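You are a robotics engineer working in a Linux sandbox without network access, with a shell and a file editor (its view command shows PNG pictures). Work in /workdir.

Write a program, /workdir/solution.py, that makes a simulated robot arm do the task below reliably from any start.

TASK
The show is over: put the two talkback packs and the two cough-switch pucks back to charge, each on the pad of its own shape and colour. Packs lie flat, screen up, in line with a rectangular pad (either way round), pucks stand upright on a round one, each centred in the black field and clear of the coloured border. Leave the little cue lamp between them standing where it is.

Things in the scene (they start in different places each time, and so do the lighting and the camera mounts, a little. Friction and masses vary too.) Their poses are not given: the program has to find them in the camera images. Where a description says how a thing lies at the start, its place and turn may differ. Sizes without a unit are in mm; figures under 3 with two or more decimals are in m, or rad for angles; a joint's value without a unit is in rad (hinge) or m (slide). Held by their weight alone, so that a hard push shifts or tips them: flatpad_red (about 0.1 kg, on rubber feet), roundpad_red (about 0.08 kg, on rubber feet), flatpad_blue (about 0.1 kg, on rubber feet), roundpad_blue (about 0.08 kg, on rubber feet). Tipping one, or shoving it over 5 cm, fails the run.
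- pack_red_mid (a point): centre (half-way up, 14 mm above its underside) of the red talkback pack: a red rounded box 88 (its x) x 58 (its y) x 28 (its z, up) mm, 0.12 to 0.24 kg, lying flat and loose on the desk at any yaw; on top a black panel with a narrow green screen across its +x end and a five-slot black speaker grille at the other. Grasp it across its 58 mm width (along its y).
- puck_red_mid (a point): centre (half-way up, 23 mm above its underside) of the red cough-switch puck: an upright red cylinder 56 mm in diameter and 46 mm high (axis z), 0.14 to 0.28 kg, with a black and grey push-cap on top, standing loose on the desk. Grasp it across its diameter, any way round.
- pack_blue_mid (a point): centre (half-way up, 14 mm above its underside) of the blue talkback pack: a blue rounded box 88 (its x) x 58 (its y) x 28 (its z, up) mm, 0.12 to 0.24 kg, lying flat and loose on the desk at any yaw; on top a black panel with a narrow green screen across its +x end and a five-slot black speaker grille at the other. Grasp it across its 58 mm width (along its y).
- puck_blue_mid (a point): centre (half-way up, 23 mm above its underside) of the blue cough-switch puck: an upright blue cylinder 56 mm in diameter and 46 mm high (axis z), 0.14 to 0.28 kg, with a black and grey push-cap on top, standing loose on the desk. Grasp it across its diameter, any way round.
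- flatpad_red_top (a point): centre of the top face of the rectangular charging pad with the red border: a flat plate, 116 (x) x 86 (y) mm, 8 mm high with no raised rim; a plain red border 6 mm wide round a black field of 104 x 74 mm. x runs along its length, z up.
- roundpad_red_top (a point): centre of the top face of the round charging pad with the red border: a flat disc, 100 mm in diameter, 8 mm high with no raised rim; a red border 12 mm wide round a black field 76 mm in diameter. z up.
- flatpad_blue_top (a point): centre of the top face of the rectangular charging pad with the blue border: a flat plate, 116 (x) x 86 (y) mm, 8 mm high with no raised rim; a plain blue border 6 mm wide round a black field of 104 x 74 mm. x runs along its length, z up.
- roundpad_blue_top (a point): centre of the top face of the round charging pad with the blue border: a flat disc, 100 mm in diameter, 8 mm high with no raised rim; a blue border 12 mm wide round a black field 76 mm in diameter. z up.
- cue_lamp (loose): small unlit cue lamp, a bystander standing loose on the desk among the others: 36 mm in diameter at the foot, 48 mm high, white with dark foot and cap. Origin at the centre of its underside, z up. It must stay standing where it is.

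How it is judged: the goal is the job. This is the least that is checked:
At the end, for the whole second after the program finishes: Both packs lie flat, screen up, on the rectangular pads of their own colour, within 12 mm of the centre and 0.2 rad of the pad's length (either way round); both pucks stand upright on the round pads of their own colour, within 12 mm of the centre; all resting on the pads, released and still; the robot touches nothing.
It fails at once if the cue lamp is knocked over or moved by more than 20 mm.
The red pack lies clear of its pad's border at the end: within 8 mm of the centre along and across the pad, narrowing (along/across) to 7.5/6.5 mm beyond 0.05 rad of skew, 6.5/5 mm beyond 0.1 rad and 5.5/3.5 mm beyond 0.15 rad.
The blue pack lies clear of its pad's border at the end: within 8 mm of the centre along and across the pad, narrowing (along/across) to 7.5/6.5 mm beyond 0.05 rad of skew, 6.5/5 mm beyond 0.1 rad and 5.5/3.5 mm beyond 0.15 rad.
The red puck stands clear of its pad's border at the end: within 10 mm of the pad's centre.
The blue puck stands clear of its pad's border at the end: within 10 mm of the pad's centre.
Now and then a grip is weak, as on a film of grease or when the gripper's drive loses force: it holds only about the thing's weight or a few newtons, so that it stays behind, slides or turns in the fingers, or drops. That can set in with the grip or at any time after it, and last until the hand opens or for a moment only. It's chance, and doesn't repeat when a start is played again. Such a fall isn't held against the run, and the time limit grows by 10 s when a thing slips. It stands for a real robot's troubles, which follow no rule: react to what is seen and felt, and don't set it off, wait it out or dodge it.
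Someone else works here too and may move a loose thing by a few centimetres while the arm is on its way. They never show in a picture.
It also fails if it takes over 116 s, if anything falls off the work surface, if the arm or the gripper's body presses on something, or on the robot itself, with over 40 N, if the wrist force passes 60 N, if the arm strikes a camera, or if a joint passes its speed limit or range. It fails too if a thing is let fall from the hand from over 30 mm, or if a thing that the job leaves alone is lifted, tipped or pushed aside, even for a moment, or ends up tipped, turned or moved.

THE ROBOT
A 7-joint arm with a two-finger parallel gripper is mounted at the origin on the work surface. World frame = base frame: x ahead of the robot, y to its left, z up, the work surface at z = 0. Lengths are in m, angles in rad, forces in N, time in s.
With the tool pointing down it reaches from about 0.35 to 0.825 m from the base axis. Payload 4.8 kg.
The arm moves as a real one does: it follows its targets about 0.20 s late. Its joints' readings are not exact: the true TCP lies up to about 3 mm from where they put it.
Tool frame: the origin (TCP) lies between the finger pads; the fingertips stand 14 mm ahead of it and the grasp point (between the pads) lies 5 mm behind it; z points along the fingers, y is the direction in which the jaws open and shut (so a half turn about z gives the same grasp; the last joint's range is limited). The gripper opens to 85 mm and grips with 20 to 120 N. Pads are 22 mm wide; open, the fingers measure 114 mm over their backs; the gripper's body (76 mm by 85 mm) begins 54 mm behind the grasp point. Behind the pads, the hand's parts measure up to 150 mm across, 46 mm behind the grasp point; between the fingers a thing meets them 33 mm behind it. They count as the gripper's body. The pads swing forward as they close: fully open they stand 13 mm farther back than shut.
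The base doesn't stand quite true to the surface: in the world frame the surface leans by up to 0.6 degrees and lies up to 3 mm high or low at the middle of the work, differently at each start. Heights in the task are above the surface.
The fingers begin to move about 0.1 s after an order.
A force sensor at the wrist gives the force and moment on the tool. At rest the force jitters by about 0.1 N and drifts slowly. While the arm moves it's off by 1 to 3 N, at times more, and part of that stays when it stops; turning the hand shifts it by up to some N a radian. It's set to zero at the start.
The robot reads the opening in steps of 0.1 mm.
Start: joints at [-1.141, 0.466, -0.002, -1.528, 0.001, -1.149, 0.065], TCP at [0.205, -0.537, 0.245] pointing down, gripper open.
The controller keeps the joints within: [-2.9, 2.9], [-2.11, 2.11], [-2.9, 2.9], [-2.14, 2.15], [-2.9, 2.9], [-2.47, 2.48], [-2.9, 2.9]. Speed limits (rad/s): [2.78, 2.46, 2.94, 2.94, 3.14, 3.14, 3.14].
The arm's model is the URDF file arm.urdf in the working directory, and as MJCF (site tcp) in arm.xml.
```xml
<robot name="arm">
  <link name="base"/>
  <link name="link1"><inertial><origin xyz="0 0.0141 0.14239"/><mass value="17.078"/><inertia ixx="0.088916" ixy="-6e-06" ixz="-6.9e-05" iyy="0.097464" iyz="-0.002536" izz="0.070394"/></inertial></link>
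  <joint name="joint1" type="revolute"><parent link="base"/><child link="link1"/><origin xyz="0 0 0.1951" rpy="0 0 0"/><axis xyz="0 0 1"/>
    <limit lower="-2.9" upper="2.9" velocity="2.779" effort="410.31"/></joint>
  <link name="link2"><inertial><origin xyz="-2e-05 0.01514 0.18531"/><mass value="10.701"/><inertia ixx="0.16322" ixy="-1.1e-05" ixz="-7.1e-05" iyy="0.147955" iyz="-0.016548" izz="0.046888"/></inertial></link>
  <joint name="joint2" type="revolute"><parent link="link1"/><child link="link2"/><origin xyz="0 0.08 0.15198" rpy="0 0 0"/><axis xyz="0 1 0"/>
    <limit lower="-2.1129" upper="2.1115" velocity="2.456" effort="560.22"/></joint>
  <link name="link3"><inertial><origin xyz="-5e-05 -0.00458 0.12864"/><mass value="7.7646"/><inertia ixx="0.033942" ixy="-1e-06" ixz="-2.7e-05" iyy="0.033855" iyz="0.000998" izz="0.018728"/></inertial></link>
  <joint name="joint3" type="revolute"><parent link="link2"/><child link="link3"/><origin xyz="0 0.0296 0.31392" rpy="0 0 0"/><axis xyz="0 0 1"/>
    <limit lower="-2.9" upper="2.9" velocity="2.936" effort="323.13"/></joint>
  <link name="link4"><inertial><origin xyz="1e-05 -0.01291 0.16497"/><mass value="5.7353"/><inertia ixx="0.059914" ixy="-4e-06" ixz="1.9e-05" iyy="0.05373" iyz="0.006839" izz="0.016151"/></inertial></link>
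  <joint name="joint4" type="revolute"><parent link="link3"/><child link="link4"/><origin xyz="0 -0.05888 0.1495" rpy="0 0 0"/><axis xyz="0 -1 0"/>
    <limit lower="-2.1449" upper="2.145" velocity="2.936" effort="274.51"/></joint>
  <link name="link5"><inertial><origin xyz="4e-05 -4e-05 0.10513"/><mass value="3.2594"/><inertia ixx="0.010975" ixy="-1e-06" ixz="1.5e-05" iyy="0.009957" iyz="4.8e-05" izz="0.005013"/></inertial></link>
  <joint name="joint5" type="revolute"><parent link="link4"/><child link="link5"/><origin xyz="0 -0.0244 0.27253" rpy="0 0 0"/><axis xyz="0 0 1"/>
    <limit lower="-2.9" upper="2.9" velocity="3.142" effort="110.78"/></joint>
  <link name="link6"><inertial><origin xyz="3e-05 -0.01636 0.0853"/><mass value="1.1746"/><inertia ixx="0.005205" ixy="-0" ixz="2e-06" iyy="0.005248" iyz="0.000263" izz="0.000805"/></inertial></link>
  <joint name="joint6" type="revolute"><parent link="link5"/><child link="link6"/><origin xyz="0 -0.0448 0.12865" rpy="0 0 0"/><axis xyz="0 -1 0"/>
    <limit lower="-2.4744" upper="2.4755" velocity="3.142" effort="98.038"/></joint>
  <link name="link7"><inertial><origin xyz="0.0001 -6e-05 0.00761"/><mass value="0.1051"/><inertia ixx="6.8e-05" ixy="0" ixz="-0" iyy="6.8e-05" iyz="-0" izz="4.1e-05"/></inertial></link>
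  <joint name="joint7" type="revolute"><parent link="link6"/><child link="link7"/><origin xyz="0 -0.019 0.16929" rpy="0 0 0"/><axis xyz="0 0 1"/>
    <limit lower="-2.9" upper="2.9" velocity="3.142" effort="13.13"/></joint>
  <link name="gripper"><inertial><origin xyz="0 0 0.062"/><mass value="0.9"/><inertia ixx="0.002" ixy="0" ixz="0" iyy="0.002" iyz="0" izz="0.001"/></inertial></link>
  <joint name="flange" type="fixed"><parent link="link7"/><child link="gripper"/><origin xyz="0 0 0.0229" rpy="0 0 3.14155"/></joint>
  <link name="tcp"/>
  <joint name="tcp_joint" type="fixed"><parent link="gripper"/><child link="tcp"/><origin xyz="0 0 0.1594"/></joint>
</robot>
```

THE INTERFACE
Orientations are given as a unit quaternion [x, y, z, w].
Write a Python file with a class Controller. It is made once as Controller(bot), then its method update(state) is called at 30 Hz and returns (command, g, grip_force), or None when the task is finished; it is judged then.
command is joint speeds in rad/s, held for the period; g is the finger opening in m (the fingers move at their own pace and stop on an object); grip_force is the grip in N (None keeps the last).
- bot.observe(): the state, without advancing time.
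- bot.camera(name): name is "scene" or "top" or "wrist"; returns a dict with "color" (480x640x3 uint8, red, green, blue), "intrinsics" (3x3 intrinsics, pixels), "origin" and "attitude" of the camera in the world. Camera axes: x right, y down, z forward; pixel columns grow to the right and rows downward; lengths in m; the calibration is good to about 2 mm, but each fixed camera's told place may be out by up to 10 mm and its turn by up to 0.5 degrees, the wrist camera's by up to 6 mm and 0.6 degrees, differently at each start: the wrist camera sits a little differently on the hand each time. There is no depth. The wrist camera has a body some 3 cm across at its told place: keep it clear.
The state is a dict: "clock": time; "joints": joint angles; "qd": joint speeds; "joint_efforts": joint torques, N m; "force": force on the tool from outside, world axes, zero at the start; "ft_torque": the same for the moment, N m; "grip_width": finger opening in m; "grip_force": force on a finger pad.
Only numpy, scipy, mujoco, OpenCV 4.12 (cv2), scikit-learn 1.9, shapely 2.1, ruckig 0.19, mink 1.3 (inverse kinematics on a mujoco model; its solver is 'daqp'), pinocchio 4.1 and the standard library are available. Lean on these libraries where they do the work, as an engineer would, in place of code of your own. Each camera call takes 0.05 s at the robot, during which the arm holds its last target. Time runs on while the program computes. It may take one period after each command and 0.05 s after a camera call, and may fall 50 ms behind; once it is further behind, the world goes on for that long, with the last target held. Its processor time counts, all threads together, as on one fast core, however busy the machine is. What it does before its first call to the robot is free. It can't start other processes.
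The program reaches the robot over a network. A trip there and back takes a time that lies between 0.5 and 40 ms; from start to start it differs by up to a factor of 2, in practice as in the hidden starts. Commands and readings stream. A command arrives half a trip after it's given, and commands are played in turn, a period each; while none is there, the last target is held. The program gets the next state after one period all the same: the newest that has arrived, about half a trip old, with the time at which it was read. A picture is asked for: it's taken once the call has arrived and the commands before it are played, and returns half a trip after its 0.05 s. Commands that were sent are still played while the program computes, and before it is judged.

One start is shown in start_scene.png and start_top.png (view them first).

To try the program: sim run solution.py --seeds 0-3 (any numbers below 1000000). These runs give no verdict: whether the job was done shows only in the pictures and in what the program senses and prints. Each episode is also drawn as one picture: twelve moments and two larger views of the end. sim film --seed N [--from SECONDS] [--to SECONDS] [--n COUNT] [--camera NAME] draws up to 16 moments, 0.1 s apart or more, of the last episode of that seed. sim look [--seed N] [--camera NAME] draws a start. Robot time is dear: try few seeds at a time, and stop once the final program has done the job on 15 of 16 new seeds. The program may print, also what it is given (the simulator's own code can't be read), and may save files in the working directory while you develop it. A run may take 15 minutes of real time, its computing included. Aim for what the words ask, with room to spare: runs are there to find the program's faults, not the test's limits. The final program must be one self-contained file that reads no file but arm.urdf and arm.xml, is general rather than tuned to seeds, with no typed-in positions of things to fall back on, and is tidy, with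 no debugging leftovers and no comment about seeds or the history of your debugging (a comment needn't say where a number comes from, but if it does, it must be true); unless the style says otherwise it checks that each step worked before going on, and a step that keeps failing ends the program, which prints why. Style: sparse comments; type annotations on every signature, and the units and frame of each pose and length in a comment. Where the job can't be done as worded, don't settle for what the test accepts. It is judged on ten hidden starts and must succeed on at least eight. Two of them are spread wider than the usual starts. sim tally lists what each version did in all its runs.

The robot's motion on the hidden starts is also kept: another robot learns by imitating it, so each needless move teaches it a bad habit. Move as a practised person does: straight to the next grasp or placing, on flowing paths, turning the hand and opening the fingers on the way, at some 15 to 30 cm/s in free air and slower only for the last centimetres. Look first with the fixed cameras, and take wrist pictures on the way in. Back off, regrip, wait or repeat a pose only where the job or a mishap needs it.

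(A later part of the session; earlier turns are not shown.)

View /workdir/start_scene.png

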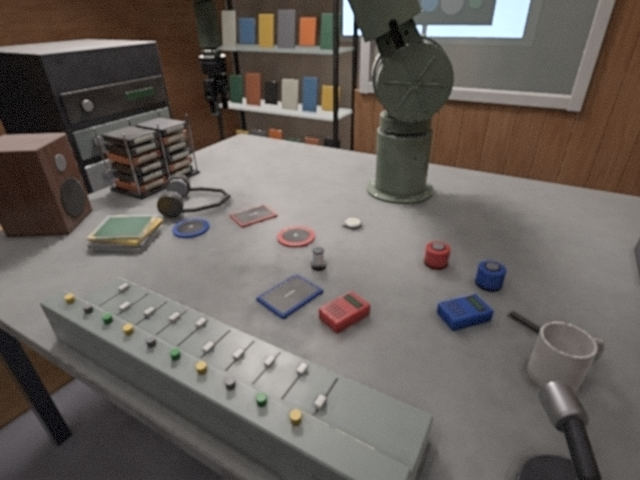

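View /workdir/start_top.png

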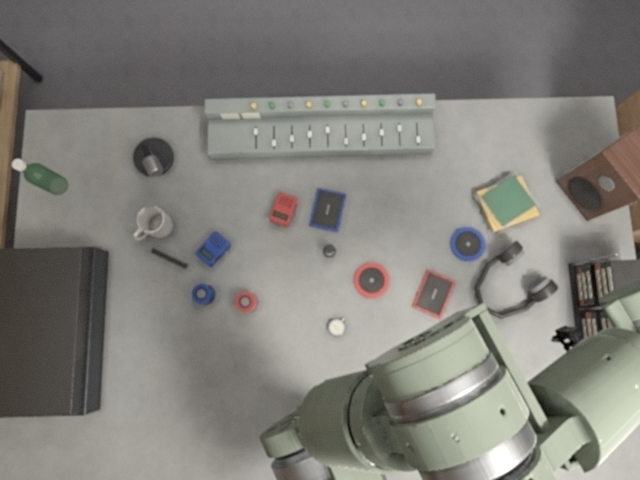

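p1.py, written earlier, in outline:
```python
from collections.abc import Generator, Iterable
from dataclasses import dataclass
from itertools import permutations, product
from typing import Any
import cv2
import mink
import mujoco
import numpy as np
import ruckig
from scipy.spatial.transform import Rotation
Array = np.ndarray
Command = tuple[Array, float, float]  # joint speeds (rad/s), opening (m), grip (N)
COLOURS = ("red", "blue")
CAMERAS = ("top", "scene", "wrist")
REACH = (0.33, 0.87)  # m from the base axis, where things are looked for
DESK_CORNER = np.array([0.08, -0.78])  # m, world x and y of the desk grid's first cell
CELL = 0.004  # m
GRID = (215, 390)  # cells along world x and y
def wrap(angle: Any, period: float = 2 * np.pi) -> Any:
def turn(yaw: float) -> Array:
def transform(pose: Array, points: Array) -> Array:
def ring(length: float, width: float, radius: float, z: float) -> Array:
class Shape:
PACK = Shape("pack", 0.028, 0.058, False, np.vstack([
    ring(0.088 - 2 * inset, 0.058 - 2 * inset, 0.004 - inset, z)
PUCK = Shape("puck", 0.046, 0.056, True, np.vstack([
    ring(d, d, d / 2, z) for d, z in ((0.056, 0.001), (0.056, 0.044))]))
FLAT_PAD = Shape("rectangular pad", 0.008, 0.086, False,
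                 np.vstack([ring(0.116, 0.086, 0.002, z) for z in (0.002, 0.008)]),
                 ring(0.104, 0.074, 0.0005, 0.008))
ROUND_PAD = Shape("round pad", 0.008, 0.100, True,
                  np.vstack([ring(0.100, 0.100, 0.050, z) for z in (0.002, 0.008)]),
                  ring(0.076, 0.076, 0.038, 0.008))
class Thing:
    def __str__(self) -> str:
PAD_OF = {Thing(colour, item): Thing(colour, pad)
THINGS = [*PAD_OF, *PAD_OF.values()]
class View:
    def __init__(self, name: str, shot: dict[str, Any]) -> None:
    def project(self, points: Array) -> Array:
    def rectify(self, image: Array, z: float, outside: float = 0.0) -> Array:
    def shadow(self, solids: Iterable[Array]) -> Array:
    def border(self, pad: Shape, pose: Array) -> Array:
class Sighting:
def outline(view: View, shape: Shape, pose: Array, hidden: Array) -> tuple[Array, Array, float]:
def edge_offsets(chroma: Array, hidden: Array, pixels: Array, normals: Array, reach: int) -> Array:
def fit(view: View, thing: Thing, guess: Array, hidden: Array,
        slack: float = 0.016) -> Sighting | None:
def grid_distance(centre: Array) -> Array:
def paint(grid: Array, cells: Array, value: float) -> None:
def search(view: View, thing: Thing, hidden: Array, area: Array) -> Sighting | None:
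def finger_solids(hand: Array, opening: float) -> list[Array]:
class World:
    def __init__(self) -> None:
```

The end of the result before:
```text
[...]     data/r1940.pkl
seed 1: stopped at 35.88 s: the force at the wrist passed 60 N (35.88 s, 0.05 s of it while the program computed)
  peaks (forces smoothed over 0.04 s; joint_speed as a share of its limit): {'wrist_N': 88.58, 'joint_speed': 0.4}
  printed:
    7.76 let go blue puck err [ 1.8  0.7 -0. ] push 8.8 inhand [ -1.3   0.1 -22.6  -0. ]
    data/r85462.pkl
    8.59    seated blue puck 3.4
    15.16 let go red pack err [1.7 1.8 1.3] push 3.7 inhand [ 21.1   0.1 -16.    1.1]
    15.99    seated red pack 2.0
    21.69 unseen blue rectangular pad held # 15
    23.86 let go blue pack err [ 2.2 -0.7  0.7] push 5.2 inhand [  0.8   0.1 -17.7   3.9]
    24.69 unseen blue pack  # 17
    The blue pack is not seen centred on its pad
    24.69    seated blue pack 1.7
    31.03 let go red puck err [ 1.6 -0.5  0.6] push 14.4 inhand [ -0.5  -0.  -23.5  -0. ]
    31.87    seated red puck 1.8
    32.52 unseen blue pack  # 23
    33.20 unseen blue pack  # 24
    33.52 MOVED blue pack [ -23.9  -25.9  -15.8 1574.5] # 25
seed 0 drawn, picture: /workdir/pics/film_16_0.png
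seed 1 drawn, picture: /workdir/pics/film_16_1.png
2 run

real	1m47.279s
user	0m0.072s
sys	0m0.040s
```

```bash
cd /workdir; cat > an.py <<'E'
import pickle,sys,numpy as np
np.set_printoptions(suppress=True,precision=1,linewidth=200)
L,P,T=pickle.load(open(f'data/r{sys.argv[1]}.pkl','rb')); a,b=map(float,sys.argv[2:4]); k=int(sys.argv[4])
if len(sys.argv)>5: print('\n'.join(t for t in T if ' top ' not in t and ' scene ' not in t))
M=L[(L[:,0]>a)&(L[:,0]<b)][::k,:15]; M[:,[0,1,2,3,4,5,6,7,8,12,13]]*=1000
for r in M: print(' '.join('%7.1f'%x for x in r))
E
python an.py 1940 2.2 8 3 1; python an.py 1940 7.6 8 1;  python an.py 85462 30.5 31.5 1 1
cat > pics.py <<'E'
import pickle,sys,numpy as np,cv2
im=[]
for a in sys.argv[1:]:
    f,ids=a.split(':'); L,P,T=pickle.load(open(f'data/r{f}.pkl','rb'))
    for i in ids.split(','): im.append(cv2.putText(P[int(i)][1]['color'].copy(),f'{f} #{i}',(5,20),0,.7,(255,255,0),2))
while len(im)%3: im.append(im[0]*0)
cv2.imwrite('m.png',np.vstack([np.hstack(im[i:i+3]) for i in range(0,len(im),3)])[...,::-1])
E
python pics.py 85462:4,6,7,9,15,16,17,23,25
```

View /workdir/m.png

```text
plan red pack -0.41 -0.08 0.0 0.078 0.078
  2.47 #3 wrist red pack v0.88 s0.89 [-3.   4.1 -1.8  4.2] 
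  3.29 #4 wrist red pack v1.00 s0.82 [-2.6 -1.6  1.1  5.1] 
  5.99 #5 wrist red rectangular pad v0.15 s0.95 [ 1.  -1.2 -0.7  6.6] 
  5.99 #5 wrist red pack* v0.35 s0.96 [ 0.6 -4.2  0.9  2. ] 
  6.32 #6 wrist red rectangular pad v0.38 s1.00 [ 0.6 -0.8  0.6  1.3] 
  6.32 #6 wrist red pack* v0.33 s0.96 [ 0.3 -0.   0.6 -3.9] 
7.92 let go red pack err [ 1.3 -0.1  0.1] push 29.3 inhand [  0.8  -0.1 -16.5  -0.9]
 2233.3   591.5  -311.6   126.6  -554.1   534.6  -341.3   140.6  -634.9    -5.3    -0.1     0.2    78.0    78.0     0.0
 2333.3   611.1  -300.2   124.6  -519.0   557.7  -327.7   134.3  -599.8    -5.2     0.4     0.0    78.0    78.0     0.0
 2433.3   626.3  -291.4   124.4  -484.0   579.9  -314.4   128.5  -566.5    -5.3    -0.5    -0.9    78.0    78.0     0.0
 2591.7   636.5  -285.0   123.6  -450.5   610.0  -296.3   122.8  -512.9    -5.9    -0.6    -0.1    78.0    78.0     0.0
 2691.7   641.7  -280.8   119.6  -425.2   621.5  -289.4   121.5  -486.7    -6.5    -0.5    -0.5    78.0    78.0     0.0
 2791.7   643.2  -278.8   111.5  -409.2   631.2  -286.1   122.9  -460.4    -6.3    -1.0    -0.3    78.0    78.0     0.0
 2891.7   642.8  -277.9   101.7  -402.7   639.5  -283.2   122.5  -436.7    -6.1    -1.8     0.7    78.0    78.0     0.0
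 2991.7   642.8  -277.9    91.7  -402.3   641.0  -279.9   116.6  -419.0    -7.8    -1.4    -0.0    78.0    78.0     0.0
 3091.7   642.8  -277.9    81.7  -402.3   644.5  -279.3   108.5  -409.0    -6.7    -0.7     0.3    78.0    78.0     0.0
 3191.7   642.8  -277.9    71.7  -402.3   646.9  -279.6    99.2  -404.7    -6.7    -1.9     0.4    78.0    78.0     0.0
 3291.7   642.7  -277.9    61.7  -402.2   645.8  -278.9    87.8  -402.8    -6.8    -1.6    -0.2    78.0    78.0     0.0
 3458.3   642.8  -278.8    52.1  -401.5   643.2  -277.4    70.1  -401.3    -7.2    -1.3    -0.1    78.0    78.0     0.0
 3558.3   643.3  -280.8    43.1  -400.8   643.7  -277.5    63.2  -400.5    -6.9    -1.9    -0.1    78.0    78.0     0.0
 3658.3   643.4  -281.9    33.2  -400.0   644.8  -277.9    56.7  -398.9    -7.2    -1.5    -0.1    78.0    78.0     0.0
 3758.3   643.4  -282.0    24.1  -399.8   645.3  -278.9    48.5  -397.3    -6.8    -1.6     0.5    78.0    78.0     0.0
 3858.3   643.4  -282.0    18.2  -399.8   645.4  -279.4    38.3  -395.9    -6.9    -1.5    -0.0    78.0    78.0     0.0
 3958.3   643.4  -282.0    16.2  -399.8   645.3  -279.4    28.0  -394.9    -7.1    -1.2    -0.4    78.0    78.0     0.0
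 4058.3   643.4  -282.0    16.1  -399.8   644.2  -279.8    20.0  -395.5    -6.9    -1.6     0.0    75.0    78.0     0.0
 4158.3   643.4  -282.0    16.1  -399.8   643.1  -280.6    16.2  -396.9    -7.1    -1.9    -0.4    66.0    78.0     0.0
 4258.3   643.4  -282.0    16.1  -399.8   643.3  -281.6    15.9  -398.0    -6.8    -1.6    -0.2    57.0    70.0     0.0
 4358.3   643.4  -282.0    16.1  -399.8   643.2  -282.4    16.0  -398.9    -6.3     1.1     0.8    48.0    61.0     0.8
 4458.3   643.4  -282.0    16.1  -399.8   643.4  -282.6    16.2  -399.0    -6.5    -0.3    20.9    40.0    57.5    31.1
 4558.3   643.4  -282.0    16.5  -399.8   643.4  -282.6    16.2  -399.0    -6.4    -0.4    19.0    40.0    57.5    30.9
 4658.3   643.4  -282.0    19.4  -399.8   643.4  -282.6    16.2  -399.0    -6.5    -0.5    19.0    40.0    57.5    30.9
 4758.3   643.4  -282.0    26.9  -399.8   643.4  -282.6    16.2  -399.0    -6.5    -0.5    18.9    40.0    57.5    30.9
 4858.3   643.4  -282.0    39.2  -399.8   643.5  -282.6    16.7  -399.0    -6.9    -1.6    -1.9    40.0    57.4    30.3
 4958.3   643.4  -281.9    54.5  -399.2   642.3  -282.2    20.6  -399.0    -7.0    -1.4    -2.4    40.0    57.4    30.3
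 5058.3   642.2  -280.8    70.3  -390.6   640.5  -281.5    30.6  -399.0    -7.0    -1.8    -2.8    40.0    57.4    30.3
 5158.3   638.4  -277.2    84.0  -367.9   639.6  -281.2    46.1  -397.2    -7.8    -2.0    -3.0    40.0    57.4    30.3
 5258.3   630.8  -269.9    93.5  -340.1   639.7  -281.2    64.0  -389.4    -7.0    -2.0    -1.6    40.0    57.4    30.3
 5358.3   619.2  -258.8    98.1  -312.3   641.9  -282.0    82.5  -374.4    -6.5    -1.8    -0.8    40.0    57.4    30.3
 5458.3   603.9  -244.2    99.2  -284.4   638.5  -278.7    95.3  -353.4    -6.4    -2.9    -0.7    40.0    57.4    30.3
 5558.3   586.1  -227.2    99.3  -256.6   625.1  -267.4   100.2  -327.8    -7.3    -2.1    -0.7    40.0    57.4    30.3
 5658.3   567.5  -209.4    99.3  -228.7   611.4  -253.5   102.2  -300.5    -7.1    -2.1    -1.4    40.0    57.4    30.3
 5758.3   549.6  -192.3    99.3  -200.9   595.3  -237.4   103.3  -272.3    -7.4    -3.0    -1.5    40.0    57.4    30.3
 5858.3   534.1  -177.4    98.8  -173.0   577.5  -220.4   104.2  -244.4    -8.0    -3.0    -1.7    40.0    57.4    30.3
 5958.3   522.2  -166.1    96.0  -145.1   560.0  -203.3   105.0  -216.2    -7.8    -2.3    -1.4    40.0    57.4    30.3
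 6116.7   514.4  -158.1    89.4  -118.4   536.3  -180.3   105.1  -172.7    -9.3    -2.0    -1.7    40.0    57.4    30.3
 6216.7   510.6  -152.8    80.1   -94.6   527.6  -171.7   103.9  -152.0    -9.0    -3.7    -1.0    40.0    57.4    30.3
 6316.7   509.8  -150.4    70.1   -82.7   521.9  -165.1    98.9  -130.4    -9.3    -3.7    -0.7    40.0    57.4    30.3
 6483.3   509.9  -150.1    60.1   -81.2   513.8  -155.8    84.7   -98.8    -9.9    -3.3    -1.7    40.0    57.4    30.3
 6583.3   510.1  -150.4    50.1   -79.5   512.2  -153.1    75.5   -89.4    -9.4    -3.6    -1.5    40.0    57.4    30.3
 6683.3   510.1  -150.5    40.2   -78.6   511.7  -152.1    65.1   -84.9    -8.2    -3.6    -1.2    40.0    57.4    30.3
 6783.3   510.1  -150.5    31.9   -78.6   510.7  -151.7    53.9   -82.3    -9.3    -3.7    -1.8    40.0    57.4    30.3
 6883.3   510.1  -150.5    27.4   -78.6   509.8  -151.6    43.2   -81.1    -8.8    -3.5    -1.2    40.0    57.4    30.3
 6983.3   510.1  -150.5    26.6   -78.6   509.2  -151.4    34.4   -80.6    -9.0    -3.4    -1.7    40.0    57.4    30.3
 7083.3   510.1  -150.5    27.2   -78.6   508.9  -151.4    28.9   -80.3    -9.0    -3.5    -1.9    40.0    57.4    30.3
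 7183.3   510.1  -150.5    27.0   -78.6   509.3  -151.5    27.2   -80.2    -9.3    -3.3    -1.7    40.0    57.4    30.3
 7283.3   510.1  -150.5    26.3   -78.6   509.8  -151.6    27.2   -80.2    -9.0    -3.4    -1.7    40.0    57.4    30.3
 7383.3   510.1  -150.5    25.6   -78.6   510.3  -151.4    27.2   -79.7    -9.0    -3.6    -1.6    40.0    57.4    30.3
 7483.3   510.1  -150.5    24.9   -78.6   510.8  -151.2    27.2   -79.2    -9.0    -3.5    -1.6    40.0    57.4    30.3
 7583.3   510.1  -150.5    24.2   -78.6   511.4  -150.8    27.1   -78.4    -8.8    -3.5    -1.7    40.0    57.4    30.3
 7683.3   510.1  -150.5    23.5   -78.6   512.0  -150.7    27.0   -78.2    -9.2    -3.5    -1.6    40.0    57.4    30.3
 7783.3   510.1  -150.5    22.8   -78.6   512.4  -150.8    27.0   -78.3    -8.8    -3.4    -1.7    40.0    57.4    30.3
 7883.3   510.1  -150.5    22.1   -78.6   511.6  -150.7    25.9   -78.2    -9.1    -3.5    -1.3    40.0    57.4    30.3
 7616.7   510.1  -150.5    24.0   -78.6   511.6  -150.7    27.1   -78.3    -9.0    -3.4    -1.6    40.0    57.4    30.3
 7650.0   510.1  -150.5    23.7   -78.6   511.8  -150.7    27.1   -78.3    -9.1    -3.5    -1.7    40.0    57.4    30.3
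 7683.3   510.1  -150.5    23.5   -78.6   512.0  -150.7    27.0   -78.2    -9.2    -3.5    -1.6    40.0    57.4    30.3
 7716.7   510.1  -150.5    23.3   -78.6   512.1  -150.8    27.0   -78.2    -8.9    -3.4    -1.6    40.0    57.4    30.3
 7750.0   510.1  -150.5    23.0   -78.6   512.3  -150.8    27.0   -78.3    -9.1    -3.5    -1.7    40.0    57.4    30.3
 7783.3   510.1  -150.5    22.8   -78.6   512.4  -150.8    27.0   -78.3    -8.8    -3.4    -1.7    40.0    57.4    30.3
 7816.7   510.1  -150.5    22.6   -78.6   512.3  -150.8    26.7   -78.2    -8.8    -3.3    -1.6    40.0    57.4    30.3
 7850.0   510.1  -150.5    22.3   -78.6   511.9  -150.7    26.3   -78.2    -8.9    -3.5    -1.5    40.0    57.4    30.3
 7883.3   510.1  -150.5    22.1   -78.6   511.6  -150.7    25.9   -78.2    -9.1    -3.5    -1.3    40.0    57.4    30.3
 7916.7   510.1  -150.5    21.9   -78.6   511.4  -150.6    25.4   -78.3   -10.3    -0.6    27.6    78.0    57.5    33.7
 7950.0   510.1  -150.5    21.7   -78.6   511.4  -150.6    25.2   -78.2   -11.3     2.6    70.1    78.0    57.5    38.8
plan blue puck -0.40 -0.43 0.0 0.078 0.078
  1.38 #3 wrist blue puck v0.74 s0.91 [-3.8  5.  -4.5  0. ] 
  2.03 #4 wrist blue puck v1.00 s0.93 [-2.9 -2.6  0.1  0. ] 
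  5.78 #5 wrist blue round pad v0.80 s1.00 [ 1.6 -3.5 -0.3  0. ] 
  5.78 #5 wrist blue puck* v0.18 s1.00 [0.5 1.8 6.7 0. ] 
  6.11 #6 wrist blue round pad v0.59 s1.00 [ 0.1 -1.3  1.   0. ] 
  6.11 #6 wrist blue puck* v0.18 s0.92 [2.6 0.4 8.2 0. ] 
7.76 let go blue puck err [ 1.8  0.7 -0. ] push 8.8 inhand [ -1.3   0.1 -22.6  -0. ]
Traceback (most recent call last):
  File "/workdir/pics.py", line 5, in <module>
    for i in ids.split(','): im.append(cv2.putText(P[int(i)][1]['color'].copy(),f'{f} #{i}',(5,20),0,.7,(255,255,0),2))
                                                   ~^^^^^^^^
IndexError: list index out of range
```

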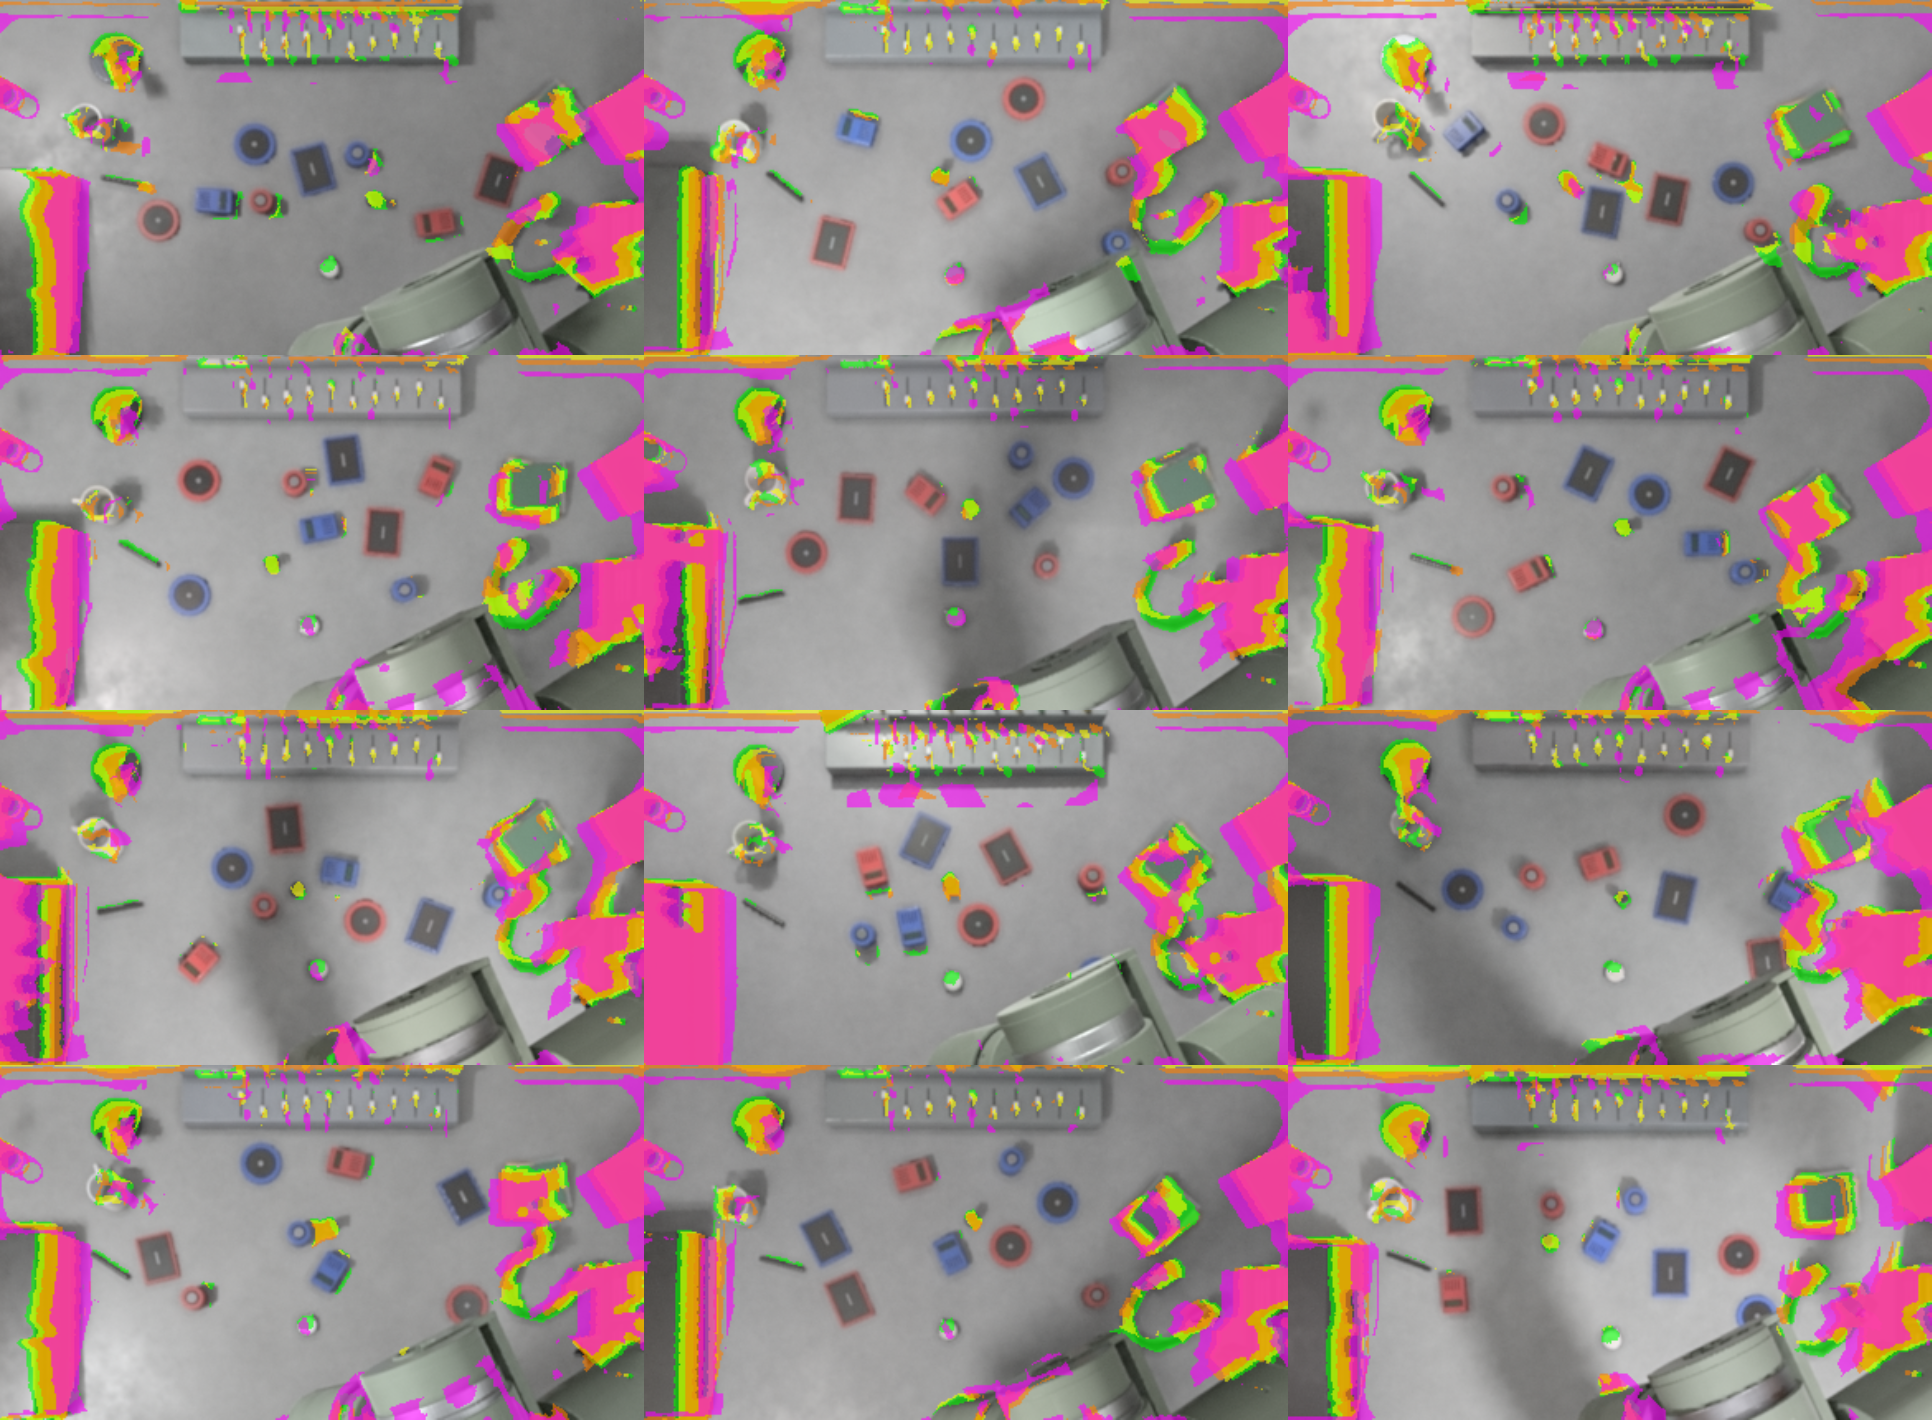

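```bash
cd /workdir; cat > t3.py <<'E'
from p1 import *
import pickle
out=[]
for f,i,t,z in (('1940',4,THINGS[0],.028),('85462',4,THINGS[3],.046),('85462',3,THINGS[3],.046)):
    L,P,T=pickle.load(open(f'data/r{f}.pkl','rb')); w=World(); w.mean=P[i+1][3] if i==3 else P[i][3]; v=w.correct(View('wrist',P[i][1]))
    s=fit(v,t,w.pose(t),v.shadow([])); g=np.mgrid[-320:320,-320:320][::-1].reshape(2,-1).T/6400
    px=v.project(transform(s.pose,np.c_[g,np.full(len(g),z)])).reshape(640,640,2).astype('f')
    out.append(cv2.remap(P[i][1]['color'],px,None,1)); c=cv2.remap(v.chroma[t.colour],px,None,1)
    for line in (c[316:324].mean(0),c[:,316:324].mean(1),c[:,455:465].mean(1),c[:,175:185].mean(1)): print((np.flatnonzero(np.diff(line>line.max()/2))-319.5)/6.4)
L,P,T=pickle.load(open(f'data/r85462.pkl','rb'))
cv2.imwrite('m.png',np.vstack([np.hstack(out),np.hstack([P[i][1]['color'] for i in (3,5,6)])])[...,::-1])
E
python t3.py
```

View /workdir/m.png

```text
[-41.953125 -34.453125  -8.515625  14.296875  32.578125  46.171875]
[-28.046875  28.984375]
[-28.203125 -23.671875  22.890625  28.984375]
[-28.203125 -17.890625 -15.390625  -9.765625  -7.109375  -1.796875
   1.015625   6.640625   9.140625  14.765625  17.265625  28.984375]
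[-26.796875 -17.578125  18.046875  30.078125]
[-27.890625 -17.734375  17.578125  27.109375]
[-20.234375  19.140625]
[-15.859375  15.859375]
[-27.734375 -17.265625  17.734375  28.359375]
[-29.765625 -17.890625  17.265625  26.953125]
[-20.859375  16.796875]
[-18.515625  15.546875]
```

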